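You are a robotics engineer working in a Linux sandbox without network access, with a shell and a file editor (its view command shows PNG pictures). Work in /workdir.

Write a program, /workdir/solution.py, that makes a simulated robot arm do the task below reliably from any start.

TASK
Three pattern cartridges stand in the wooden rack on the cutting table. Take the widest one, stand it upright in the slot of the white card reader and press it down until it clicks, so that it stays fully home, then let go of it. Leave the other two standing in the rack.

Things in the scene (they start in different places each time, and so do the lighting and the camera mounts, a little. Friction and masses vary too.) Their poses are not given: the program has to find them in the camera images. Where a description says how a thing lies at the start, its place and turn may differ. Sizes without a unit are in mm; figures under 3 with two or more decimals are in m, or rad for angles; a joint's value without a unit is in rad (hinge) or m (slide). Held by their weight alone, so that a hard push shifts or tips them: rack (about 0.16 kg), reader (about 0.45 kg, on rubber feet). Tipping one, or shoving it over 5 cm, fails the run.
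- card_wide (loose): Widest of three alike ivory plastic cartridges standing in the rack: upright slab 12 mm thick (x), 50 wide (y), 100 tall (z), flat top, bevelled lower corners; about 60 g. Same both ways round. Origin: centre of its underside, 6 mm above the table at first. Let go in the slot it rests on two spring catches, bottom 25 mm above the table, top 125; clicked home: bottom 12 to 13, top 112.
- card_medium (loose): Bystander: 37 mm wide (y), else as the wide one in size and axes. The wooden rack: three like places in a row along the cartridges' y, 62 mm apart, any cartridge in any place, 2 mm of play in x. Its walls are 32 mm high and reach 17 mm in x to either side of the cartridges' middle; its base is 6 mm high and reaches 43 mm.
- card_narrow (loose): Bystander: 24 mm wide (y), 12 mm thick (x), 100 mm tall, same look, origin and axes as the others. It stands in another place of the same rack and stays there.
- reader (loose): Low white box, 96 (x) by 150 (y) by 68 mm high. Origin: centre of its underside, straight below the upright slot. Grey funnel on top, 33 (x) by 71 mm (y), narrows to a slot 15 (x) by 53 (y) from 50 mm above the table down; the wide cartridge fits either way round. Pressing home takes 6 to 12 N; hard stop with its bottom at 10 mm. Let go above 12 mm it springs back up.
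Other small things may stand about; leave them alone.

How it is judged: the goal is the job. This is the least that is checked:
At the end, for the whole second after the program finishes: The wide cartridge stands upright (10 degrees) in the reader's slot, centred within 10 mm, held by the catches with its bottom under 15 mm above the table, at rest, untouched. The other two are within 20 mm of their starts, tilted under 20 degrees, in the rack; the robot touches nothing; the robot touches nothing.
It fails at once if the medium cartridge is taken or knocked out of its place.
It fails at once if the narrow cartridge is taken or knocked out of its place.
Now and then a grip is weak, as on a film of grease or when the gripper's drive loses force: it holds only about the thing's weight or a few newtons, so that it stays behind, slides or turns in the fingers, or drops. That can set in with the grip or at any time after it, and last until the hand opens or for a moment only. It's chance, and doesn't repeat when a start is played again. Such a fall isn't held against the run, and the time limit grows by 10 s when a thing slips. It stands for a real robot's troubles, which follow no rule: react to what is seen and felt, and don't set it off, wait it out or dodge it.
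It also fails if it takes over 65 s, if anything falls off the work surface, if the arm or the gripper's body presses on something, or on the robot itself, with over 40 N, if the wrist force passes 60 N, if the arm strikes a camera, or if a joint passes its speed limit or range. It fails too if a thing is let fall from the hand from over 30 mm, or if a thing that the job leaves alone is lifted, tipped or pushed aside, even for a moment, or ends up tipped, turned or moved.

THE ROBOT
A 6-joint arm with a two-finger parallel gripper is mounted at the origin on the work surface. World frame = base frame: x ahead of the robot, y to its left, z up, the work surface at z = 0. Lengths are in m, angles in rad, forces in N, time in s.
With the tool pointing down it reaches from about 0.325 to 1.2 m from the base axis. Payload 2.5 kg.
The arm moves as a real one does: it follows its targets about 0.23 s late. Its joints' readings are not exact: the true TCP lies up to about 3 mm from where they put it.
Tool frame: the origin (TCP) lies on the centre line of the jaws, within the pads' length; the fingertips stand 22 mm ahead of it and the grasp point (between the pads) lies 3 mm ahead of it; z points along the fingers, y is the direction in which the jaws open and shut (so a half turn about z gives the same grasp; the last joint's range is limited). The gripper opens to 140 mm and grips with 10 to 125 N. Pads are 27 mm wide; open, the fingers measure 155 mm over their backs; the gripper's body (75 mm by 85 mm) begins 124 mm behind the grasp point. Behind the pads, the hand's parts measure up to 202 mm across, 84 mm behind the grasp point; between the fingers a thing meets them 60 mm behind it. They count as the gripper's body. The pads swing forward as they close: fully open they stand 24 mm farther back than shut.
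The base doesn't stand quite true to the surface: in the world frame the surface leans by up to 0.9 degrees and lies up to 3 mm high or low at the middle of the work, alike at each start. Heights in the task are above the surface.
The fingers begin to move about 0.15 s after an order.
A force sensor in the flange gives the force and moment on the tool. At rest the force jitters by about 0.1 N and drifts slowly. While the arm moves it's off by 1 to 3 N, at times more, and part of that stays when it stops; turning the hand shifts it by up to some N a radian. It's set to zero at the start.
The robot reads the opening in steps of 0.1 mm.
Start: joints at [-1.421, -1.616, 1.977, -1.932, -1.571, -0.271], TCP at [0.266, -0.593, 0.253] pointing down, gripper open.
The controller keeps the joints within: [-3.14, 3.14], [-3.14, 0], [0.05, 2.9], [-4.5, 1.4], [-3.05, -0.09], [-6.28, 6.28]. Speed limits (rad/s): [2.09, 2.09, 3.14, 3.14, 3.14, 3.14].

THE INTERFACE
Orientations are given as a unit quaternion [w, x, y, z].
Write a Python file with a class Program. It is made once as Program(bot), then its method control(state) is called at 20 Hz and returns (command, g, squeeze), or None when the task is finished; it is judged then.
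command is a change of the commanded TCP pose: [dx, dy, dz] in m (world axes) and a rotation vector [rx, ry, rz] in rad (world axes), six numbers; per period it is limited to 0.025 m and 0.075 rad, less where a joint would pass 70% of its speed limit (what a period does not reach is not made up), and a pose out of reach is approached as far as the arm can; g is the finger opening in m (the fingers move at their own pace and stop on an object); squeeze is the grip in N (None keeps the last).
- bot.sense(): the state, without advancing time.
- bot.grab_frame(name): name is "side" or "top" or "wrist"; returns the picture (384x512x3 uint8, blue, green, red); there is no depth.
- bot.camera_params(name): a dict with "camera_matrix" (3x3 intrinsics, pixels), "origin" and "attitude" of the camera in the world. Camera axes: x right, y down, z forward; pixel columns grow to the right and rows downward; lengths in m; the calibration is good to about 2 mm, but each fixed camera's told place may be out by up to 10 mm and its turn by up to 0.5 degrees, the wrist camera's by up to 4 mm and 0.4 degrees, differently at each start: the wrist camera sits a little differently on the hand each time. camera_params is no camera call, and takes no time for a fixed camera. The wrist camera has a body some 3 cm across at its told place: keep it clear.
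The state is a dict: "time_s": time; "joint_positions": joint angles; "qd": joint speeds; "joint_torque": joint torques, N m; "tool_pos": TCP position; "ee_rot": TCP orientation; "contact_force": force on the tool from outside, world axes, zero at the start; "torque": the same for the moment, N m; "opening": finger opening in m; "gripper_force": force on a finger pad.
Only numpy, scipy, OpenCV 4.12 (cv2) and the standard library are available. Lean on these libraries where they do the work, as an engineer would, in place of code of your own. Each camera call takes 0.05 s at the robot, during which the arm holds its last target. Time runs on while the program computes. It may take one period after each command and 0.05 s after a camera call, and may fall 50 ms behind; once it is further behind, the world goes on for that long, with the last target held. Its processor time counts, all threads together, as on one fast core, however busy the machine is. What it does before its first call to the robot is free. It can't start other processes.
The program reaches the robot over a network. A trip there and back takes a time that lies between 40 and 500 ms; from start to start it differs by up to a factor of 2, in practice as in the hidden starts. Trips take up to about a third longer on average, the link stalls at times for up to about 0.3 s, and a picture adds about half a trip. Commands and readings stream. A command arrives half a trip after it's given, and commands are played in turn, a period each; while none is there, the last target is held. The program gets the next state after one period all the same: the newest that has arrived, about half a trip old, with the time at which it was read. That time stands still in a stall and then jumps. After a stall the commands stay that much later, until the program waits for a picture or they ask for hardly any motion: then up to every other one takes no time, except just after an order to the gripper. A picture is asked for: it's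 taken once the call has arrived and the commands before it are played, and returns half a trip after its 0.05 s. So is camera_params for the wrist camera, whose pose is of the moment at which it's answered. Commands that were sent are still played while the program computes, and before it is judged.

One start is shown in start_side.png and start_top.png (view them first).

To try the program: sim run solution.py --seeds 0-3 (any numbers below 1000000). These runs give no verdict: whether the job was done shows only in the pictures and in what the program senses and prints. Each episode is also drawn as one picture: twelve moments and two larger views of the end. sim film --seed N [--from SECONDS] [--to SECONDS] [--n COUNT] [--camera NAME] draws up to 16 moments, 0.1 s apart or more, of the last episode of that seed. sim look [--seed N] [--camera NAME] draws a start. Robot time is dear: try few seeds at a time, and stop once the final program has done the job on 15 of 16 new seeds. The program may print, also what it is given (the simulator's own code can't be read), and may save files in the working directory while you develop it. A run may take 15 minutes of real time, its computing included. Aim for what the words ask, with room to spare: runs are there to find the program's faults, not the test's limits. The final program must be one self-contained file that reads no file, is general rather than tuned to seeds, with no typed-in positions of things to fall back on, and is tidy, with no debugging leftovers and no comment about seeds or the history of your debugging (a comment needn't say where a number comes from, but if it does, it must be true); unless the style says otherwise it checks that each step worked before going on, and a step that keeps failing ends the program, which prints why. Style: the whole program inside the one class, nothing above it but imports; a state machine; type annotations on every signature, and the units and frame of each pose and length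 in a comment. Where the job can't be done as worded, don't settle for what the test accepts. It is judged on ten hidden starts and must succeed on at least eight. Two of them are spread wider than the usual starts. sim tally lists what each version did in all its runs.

```bash
cd /workdir; ls -la; sim --help; python3 -V; nproc
```

View /workdir/start_side.png

View /workdir/start_top.png

```text
total 532
drwxr-xr-x  3 agent agent   4096 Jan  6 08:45 .
drwxr-xr-x 23 root  root    4096 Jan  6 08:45 ..
drwxr-xr-x  2 agent agent   4096 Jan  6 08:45 pics
-rw-r--r--  1 agent agent 278018 Jan  1  1970 start_side.png
-rw-r--r--  1 agent agent 249900 Jan  1  1970 start_top.png
usage: sim [-h] {run,look,film,tally} ...

positional arguments:
  {run,look,film,tally}

options:
  -h, --help            show this help message and exit
Python 3.13.15
4
```

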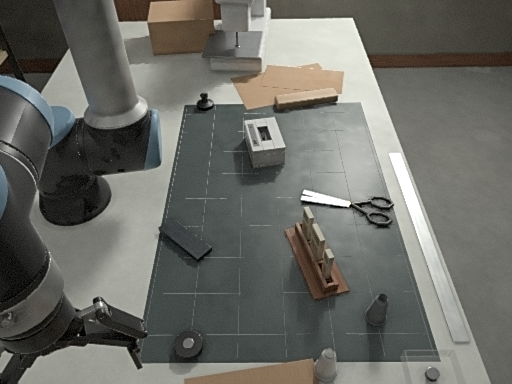

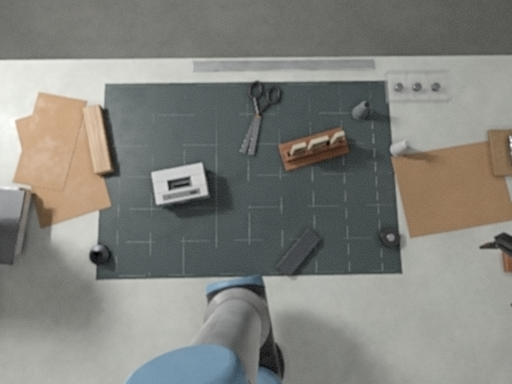

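```bash
cd /workdir; for c in run look film tally; do sim $c --help; done; ls pics; sim look --seed 1; sim look --seed 1 --camera wrist; ls pics
```

```text
usage: sim run [-h] [--seeds SEEDS] [--film] program

positional arguments:
  program

options:
  -h, --help     show this help message and exit
  --seeds SEEDS
  --film
usage: sim look [-h] [--seed SEED] [--camera CAMERA]

options:
  -h, --help       show this help message and exit
  --seed SEED
  --camera CAMERA
usage: sim film [-h] [--seed SEED] [--from START] [--to STOP] [--n N]
                [--camera CAMERA]

options:
  -h, --help       show this help message and exit
  --seed SEED
  --from START
  --to STOP
  --n N
  --camera CAMERA
usage: sim tally [-h] [program]

positional arguments:
  program

options:
  -h, --help  show this help message and exit
picture: /workdir/pics/look_1.png
picture: /workdir/pics/look_2.png
look_1.png
look_2.png
```

View /workdir/pics/look_1.png

View /workdir/pics/look_2.png

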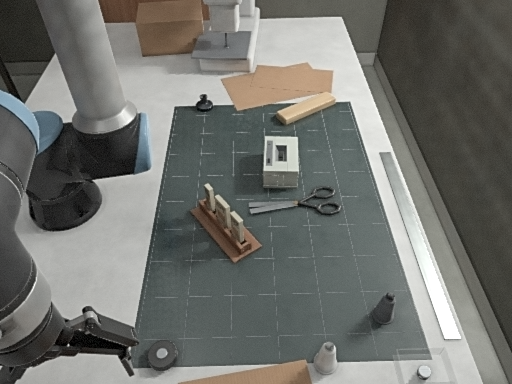

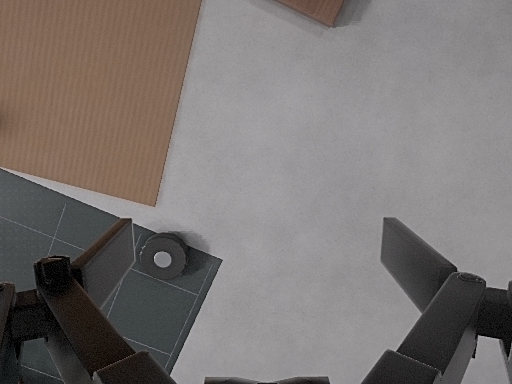

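```bash
cd /workdir; for s in 2 3 4 5 6 7 8 9 10 11 12 13; do sim look --seed $s --camera top; done >/dev/null; ls pics
python3 - <<'E'
import cv2,numpy as np
im=[cv2.imread(f'pics/look_{i}.png') for i in range(3,15)]
cv2.imwrite('m.png',np.vstack([np.hstack(im[i*3:i*3+3]) for i in range(4)]))
E
mkdir -p d; cat > probe0.py <<'E'
import numpy as np, cv2, time
class Program:
    def __init__(s,bot):
        s.bot=bot; s.n=0
        print(bot.sense())
        for c in ('top','side','wrist'):
            print(c,bot.camera_params(c), bot.sense()['time_s'])
            bot.grab_frame(c); print(bot.sense()['time_s'])
    def control(s,st):
        s.n+=1
        print(st['time_s'],st['tool_pos'],st['opening'])
        if s.n>30: return None
        return [0,0,0.005 if s.n<6 else 0,0,0,0],0.06,None
E
sim run probe0.py --seeds 1
```

View /workdir/m.png

```text
look_1.png
look_10.png
look_11.png
look_12.png
look_13.png
look_14.png
look_2.png
look_3.png
look_4.png
look_5.png
look_6.png
look_7.png
look_8.png
look_9.png
seed 1: ran (4.39 s)
  peaks (forces smoothed over 0.04 s; joint_speed as a share of its limit): {'wrist_N': 0.87, 'joint_speed': 0.04}
  printed:
    {'time_s': 0.0, 'joint_positions': array([-1.42099975, -1.61629879,  1.97740024, -1.93190151, -1.57080082,
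           -0.27099887]), 'qd': array([-2.93068301e-04,  4.70024892e-04, -1.68437142e-03,  4.77461882e-05,
            3.33178463e-03,  1.69946894e-03]), 'joint_torque': array([ 3.20993050e-01, -3.99918025e+01, -4.46910192e+01, -4.27221730e+00,
            1.28939974e-02,  4.10876990e-03]), 'tool_pos': array([ 0.26551605, -0.59331251,  0.25321289]), 'ee_rot': array([ 2.89041073e-06,  8.39192064e-01, -5.43835159e-01, -4.39297348e-07]), 'contact_force': array([0., 0., 0.]), 'torque': array([0.00808133, 0.00538724, 0.00304513]), 'gripper_force': 0.0, 'opening': 0.140049}
    top {'camera_matrix': array([[379.93610285,   0.        , 255.39591167],
           [  0.        , 379.93610285, 187.01706755],
           [  0.        ,   0.        ,   1.        ]]), 'origin': array([ 0.32279955, -0.01551646,  1.1844695 ]), 'attitude': array([ 0.05995095, -0.6974878 ,  0.7119393 , -0.05530912])} 0.0
    0.275
    side {'camera_matrix': array([[426.51669771,   0.        , 252.44333947],
           [  0.        , 426.51669771, 192.47781165],
           [  0.        ,   0.        ,   1.        ]]), 'origin': array([ 0.5250721 , -0.81324541,  0.85689879]), 'attitude': array([-0.37443411,  0.92702835, -0.01763798, -0.0103166 ])} 0.275
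    0.6833
    wrist {'camera_matrix': array([[373.01761649,   0.        , 250.67276331],
           [  0.        , 373.01761649, 185.57532765],
           [  0.        ,   0.        ,   1.        ]]), 'origin': array([ 0.3013298 , -0.6607794 ,  0.45331433]), 'attitude': array([-0.02425377, -0.20740132,  0.97142881,  0.11279415])} 0.9333
    1.3333
    1.3333 [ 0.26551717 -0.59331251  0.25321183] 0.140049
    1.3833 [ 0.26551557 -0.59331152  0.25321259] 0.140049
    1.4333 [ 0.26551592 -0.59331385  0.25321383] 0.140049
    1.4833 [ 0.26551709 -0.59330951  0.25321112] 0.140049
    1.5333 [ 0.26551539 -0.59331145  0.25321229] 0.140049
    1.5833 [ 0.2655148  -0.59331325  0.25321528] 0.140049
    1.6333 [ 0.2655151  -0.59330805  0.25323538] 0.140049
    1.6833 [ 0.26549776 -0.59320688  0.25365034] 0.140049
    1.7333 [ 0.26548788 -0.59317562  0.25503164] 0.13911800000000002
    1.7833 [ 0.26549023 -0.59318791  0.25740127] 0.128079
    1.8333 [ 0.26549807 -0.59322637  0.26053762] 0.11557700000000001
    1.8833 [ 0.26550686 -0.5932881   0.26415435] 0.103075
    1.9333 [ 0.26552614 -0.59337877  0.26781319] 0.090573
    1.9833 [ 0.26554137 -0.59346247  0.27088956] 0.078071
    2.0333 [ 0.26554527 -0.59348378  0.27318461] 0.065569
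    2.075 [ 0.26554454 -0.59346862  0.27457111] 0.060382000000000005
    2.1333 [ 0.26554066 -0.59343276  0.27592101] 0.059983
    2.175 [ 0.26553466 -0.59340701  0.276575  ] 0.059983
    2.2333 [ 0.26552755 -0.59337729  0.2771933 ] 0.059983
    2.2833 [ 0.26552657 -0.59335828  0.27753367] 0.059983
    2.3333 [ 0.26552619 -0.59337849  0.27777985] 0.059983
    2.375 [ 0.26552238 -0.59334321  0.27789863] 0.059983
    2.4333 [ 0.26552055 -0.59332583  0.27801674] 0.059983
    2.4833 [ 0.26551847 -0.59332301  0.27808538] 0.059983
    2.5333 [ 0.26551772 -0.5933176   0.27812423] 0.059983
    2.5833 [ 0.26551542 -0.59331994  0.27815942] 0.059983
    2.6333 [ 0.26551709 -0.59331485  0.27817539] 0.059983
    2.6833 [ 0.26551864 -0.59331254  0.27818825] 0.059983
    2.7333 [ 0.26551825 -0.59331366  0.27819775] 0.059983
    2.7833 [ 0.26551648 -0.5933106   0.27820264] 0.059983
    2.8333 [ 0.26551661 -0.59331127  0.2782058 ] 0.059983
seed 1 drawn, picture: /workdir/pics/film_1_1.png
1 run
```

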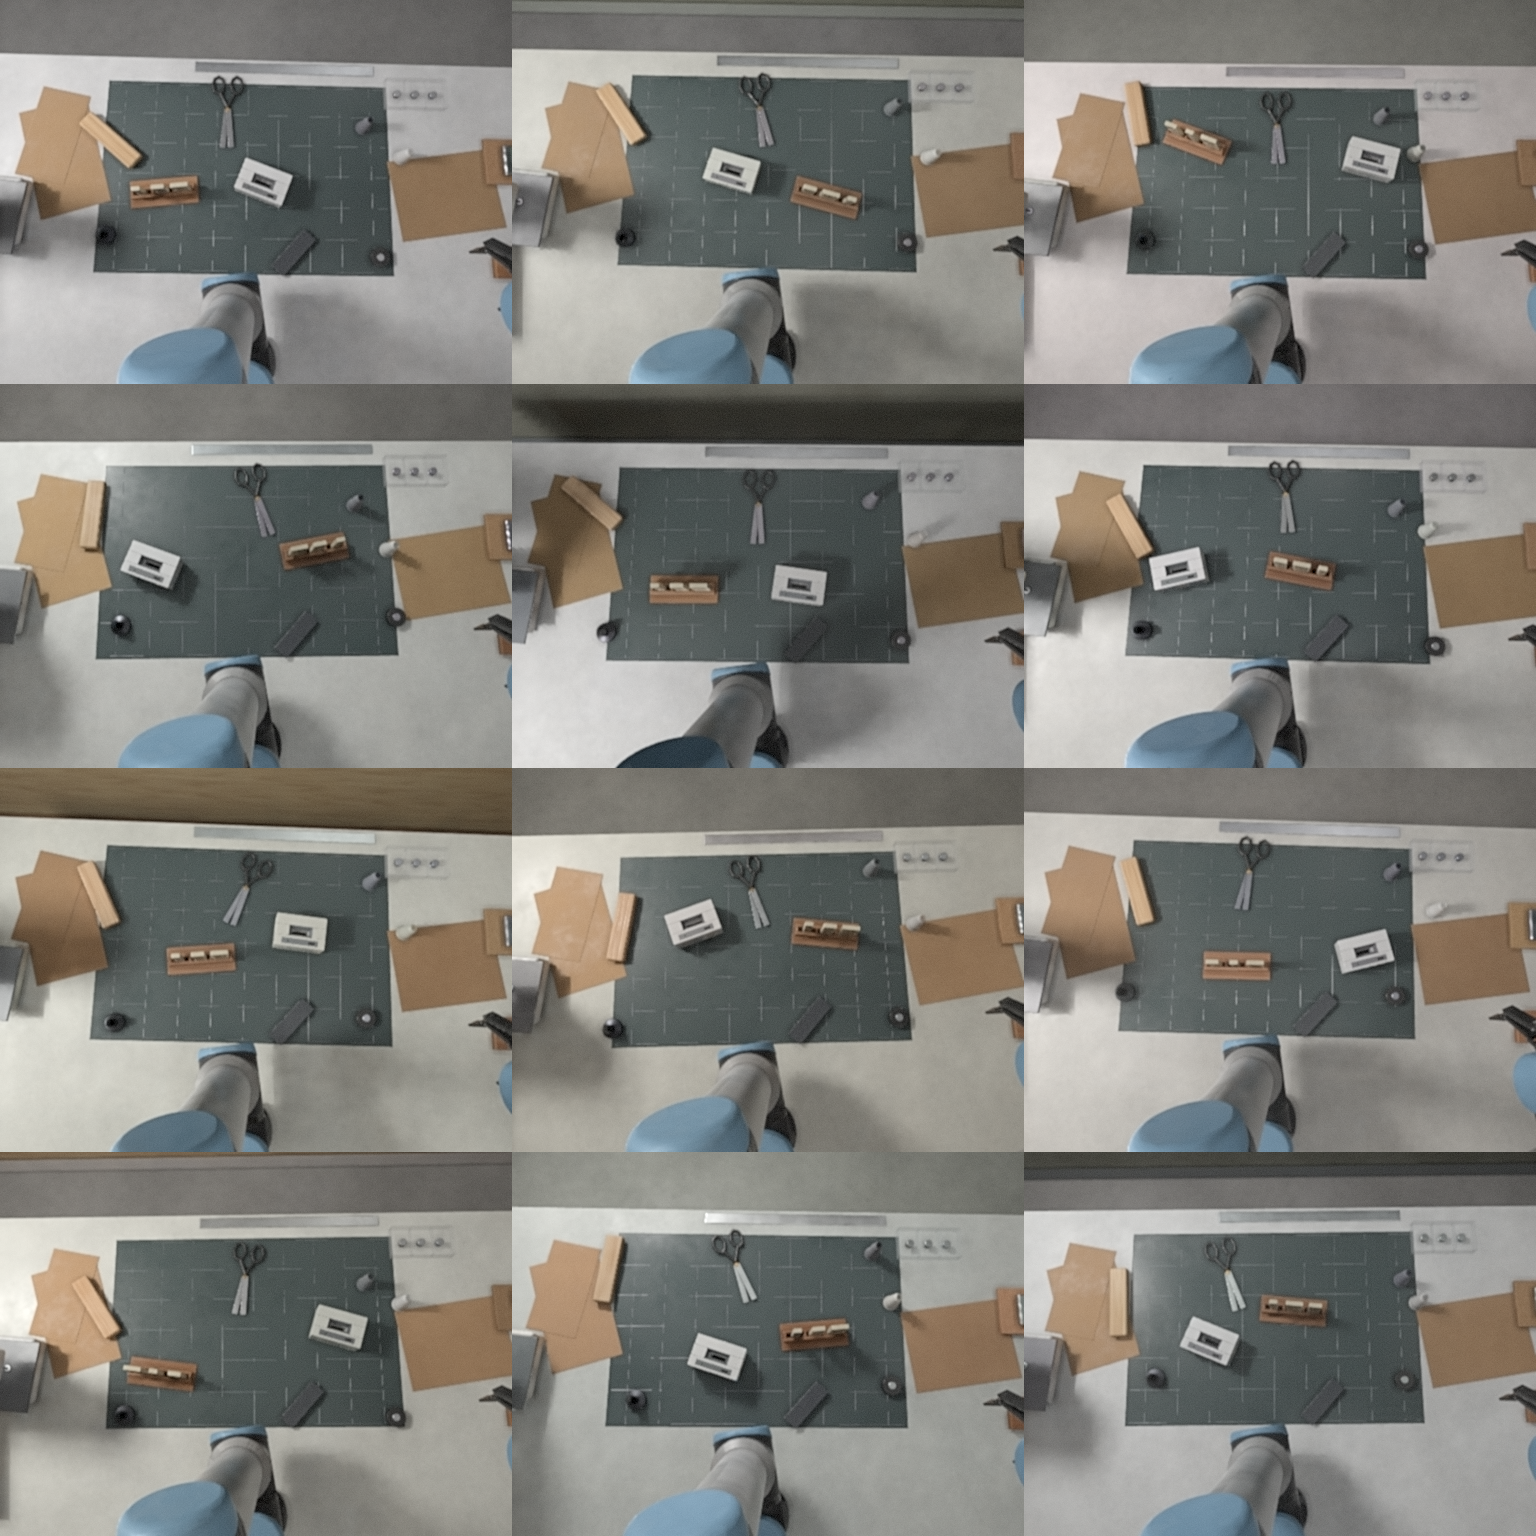

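```bash
cd /workdir; cat > probe1.py <<'E'
import numpy as np, cv2, pickle, time
from scipy.spatial.transform import Rotation as R
def rot(q): return R.from_quat([q[1],q[2],q[3],q[0]])
def down(yaw): return R.from_euler('z',yaw)*R.from_euler('x',np.pi)
class Program:
    def __init__(s,bot):
        s.bot=bot; st=bot.sense(); s.p=st['tool_pos'].copy(); s.r=rot(st['ee_rot']); s.g=0.14
        s.log=[]; s.gen=s.main(); s.st=st
    def ortho(s,im,c,z):
        K=c['camera_matrix'];Rc=rot(c['attitude']).as_matrix()
        A=np.array([[0.003,0,0.25],[0,0.003,-0.6],[0,0,z]]);A[:,2]-=c['origin']
        return cv2.warpPerspective(im,K@Rc.T@A,(230,400),flags=cv2.INTER_LINEAR|cv2.WARP_INVERSE_MAP).astype(np.float32)
    def match(s,f,rects):
        best=(-9,)
        for a in np.radians(np.arange(-90,90,5)):
            u,v=np.meshgrid(np.arange(-40,41)*.003,np.arange(-40,41)*.003)
            x=u*np.cos(a)+v*np.sin(a);y=-u*np.sin(a)+v*np.cos(a)
            t=np.zeros(x.shape,np.float32)
            for hx,hy,val in rects: t[(abs(x)<hx)&(abs(y)<hy)]=val
            m=cv2.matchTemplate(f,t,cv2.TM_CCOEFF_NORMED);_,mx,_,l=cv2.minMaxLoc(m)
            if mx>best[0]: best=(mx,.25+(l[0]+40)*.003,-.6+(l[1]+40)*.003,a)
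        return best
    def move(s,p,r,v=0.35):
        p0,r0=s.p.copy(),s.r; d=np.array(p)-p0; w=(r*r0.inv()).as_rotvec()
        n=int(max(np.linalg.norm(d)/v*1.5,np.linalg.norm(w)*1.5,0.4)*20)
        for i in range(n):
            f=lambda t:t*t*(3-2*t)
            k=f((i+1)/n)-f(i/n); yield np.r_[d*k,w*k]
        s.p,s.r=np.array(p),r
        for i in range(20): yield np.zeros(6)
    def snap(s,name,cam='wrist'):
        im=s.bot.grab_frame(cam); c=s.bot.camera_params(cam); st=s.bot.sense()
        s.log.append((name,im,c,st)); return im,c
    def main(s):
        im,c=s.snap('top','top'); s.snap('side','side'); s.snap('start')
        o=s.ortho(im,c,0.068); rd=s.match(o.min(2),[(.048,.075,1),(.016,.035,0.2)])
        o=s.ortho(im,c,0.01); rk=s.match((o[...,2]-o[...,1])/(o.sum(2)+30),[(.043,.1,1)])
        print(rd,rk)
        for nm,(q,x,y,a) in (('reader',rd),('rack',rk)):
            r=down(a-np.pi/2); ex=r.as_matrix()[:,0]; ey=r.as_matrix()[:,1]
            for k,(dx,dy,z) in enumerate([(-.03,0.07,.2),(-.03,-.07,.2),(0,0,.2),(0,0,.15)]):
                yield from s.move(np.array([x,y,z])+dx*ex+dy*ey,r); s.snap(f'{nm}{k}')
                print(s.p-s.st['tool_pos'])
            yield from s.move(np.array([x,y,.2]),r)
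        for g in (0.06,0.03,0.012,0):
            s.g=g
            for i in range(24): yield np.zeros(6)
            s.snap(f'g{g}')
        pickle.dump(s.log,open(f'd/p1_{int(abs(rd[1]*1000))}_{int(rd[2]*1000)}.pkl','wb'))
    def control(s,st):
        s.st=st
        try: return next(s.gen),s.g,None
        except StopIteration: return None
E
sim run probe1.py --seeds 4,6; ls d
```

```text
seed 4: ran (36.38 s, 0.05 s of it while the program computed)
  peaks (forces smoothed over 0.04 s; joint_speed as a share of its limit): {'wrist_N': 1.59, 'joint_speed': 0.35}
  printed:
    (0.8752705454826355, 0.604, -0.285, np.float64(-0.2617993877991494)) (0.8966432809829712, 0.667, 0.258, np.float64(-0.3490658503988659))
    [ 5.97552308e-05  8.06561367e-05 -1.12228828e-05]
    [ 2.12743220e-04 -4.42715006e-05 -1.45844791e-06]
    [-2.27121736e-04 -1.93273576e-05 -1.58913917e-05]
    [ 6.32473434e-06 -4.10774200e-06 -1.38161308e-04]
    [-6.27194395e-07  8.79504565e-05 -4.29857965e-08]
    [ 2.12965738e-04 -7.75131515e-05  5.18034810e-06]
    [-2.29121757e-04 -1.71995565e-05 -1.58619462e-05]
    [ 5.73597137e-06  6.91079673e-07 -1.17752073e-04]
seed 6: ran (31.37 s, 0.08 s of it while the program computed)
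  peaks (forces smoothed over 0.04 s; joint_speed as a share of its limit): {'wrist_N': 1.6, 'joint_speed': 0.36}
  printed:
    (0.8882884979248047, 0.478, -0.12299999999999994, np.float64(-0.17453292519943295)) (0.8955808281898499, 0.46599999999999997, 0.2250000000000001, np.float64(0.0))
    [ 5.68099061e-06  3.10500947e-05 -2.58384598e-06]
    [ 7.55740510e-05 -1.21166653e-05 -3.42517842e-06]
    [-7.40865383e-05 -1.31236135e-05 -5.19221992e-06]
    [-1.34168253e-06 -1.85009863e-06 -4.25877980e-05]
    [-1.15605985e-05  3.68145167e-05  1.94206895e-06]
    [ 2.16397480e-04 -2.72758805e-06 -4.52303299e-06]
    [-7.20677880e-05 -3.18250375e-05 -3.39954951e-06]
    [ 7.78338335e-07 -2.92996341e-06 -4.33978519e-05]
seed 4 drawn, picture: /workdir/pics/film_3_4.png
seed 6 drawn, picture: /workdir/pics/film_3_6.png
2 run
p1_478_-122.pkl
p1_604_-285.pkl
```

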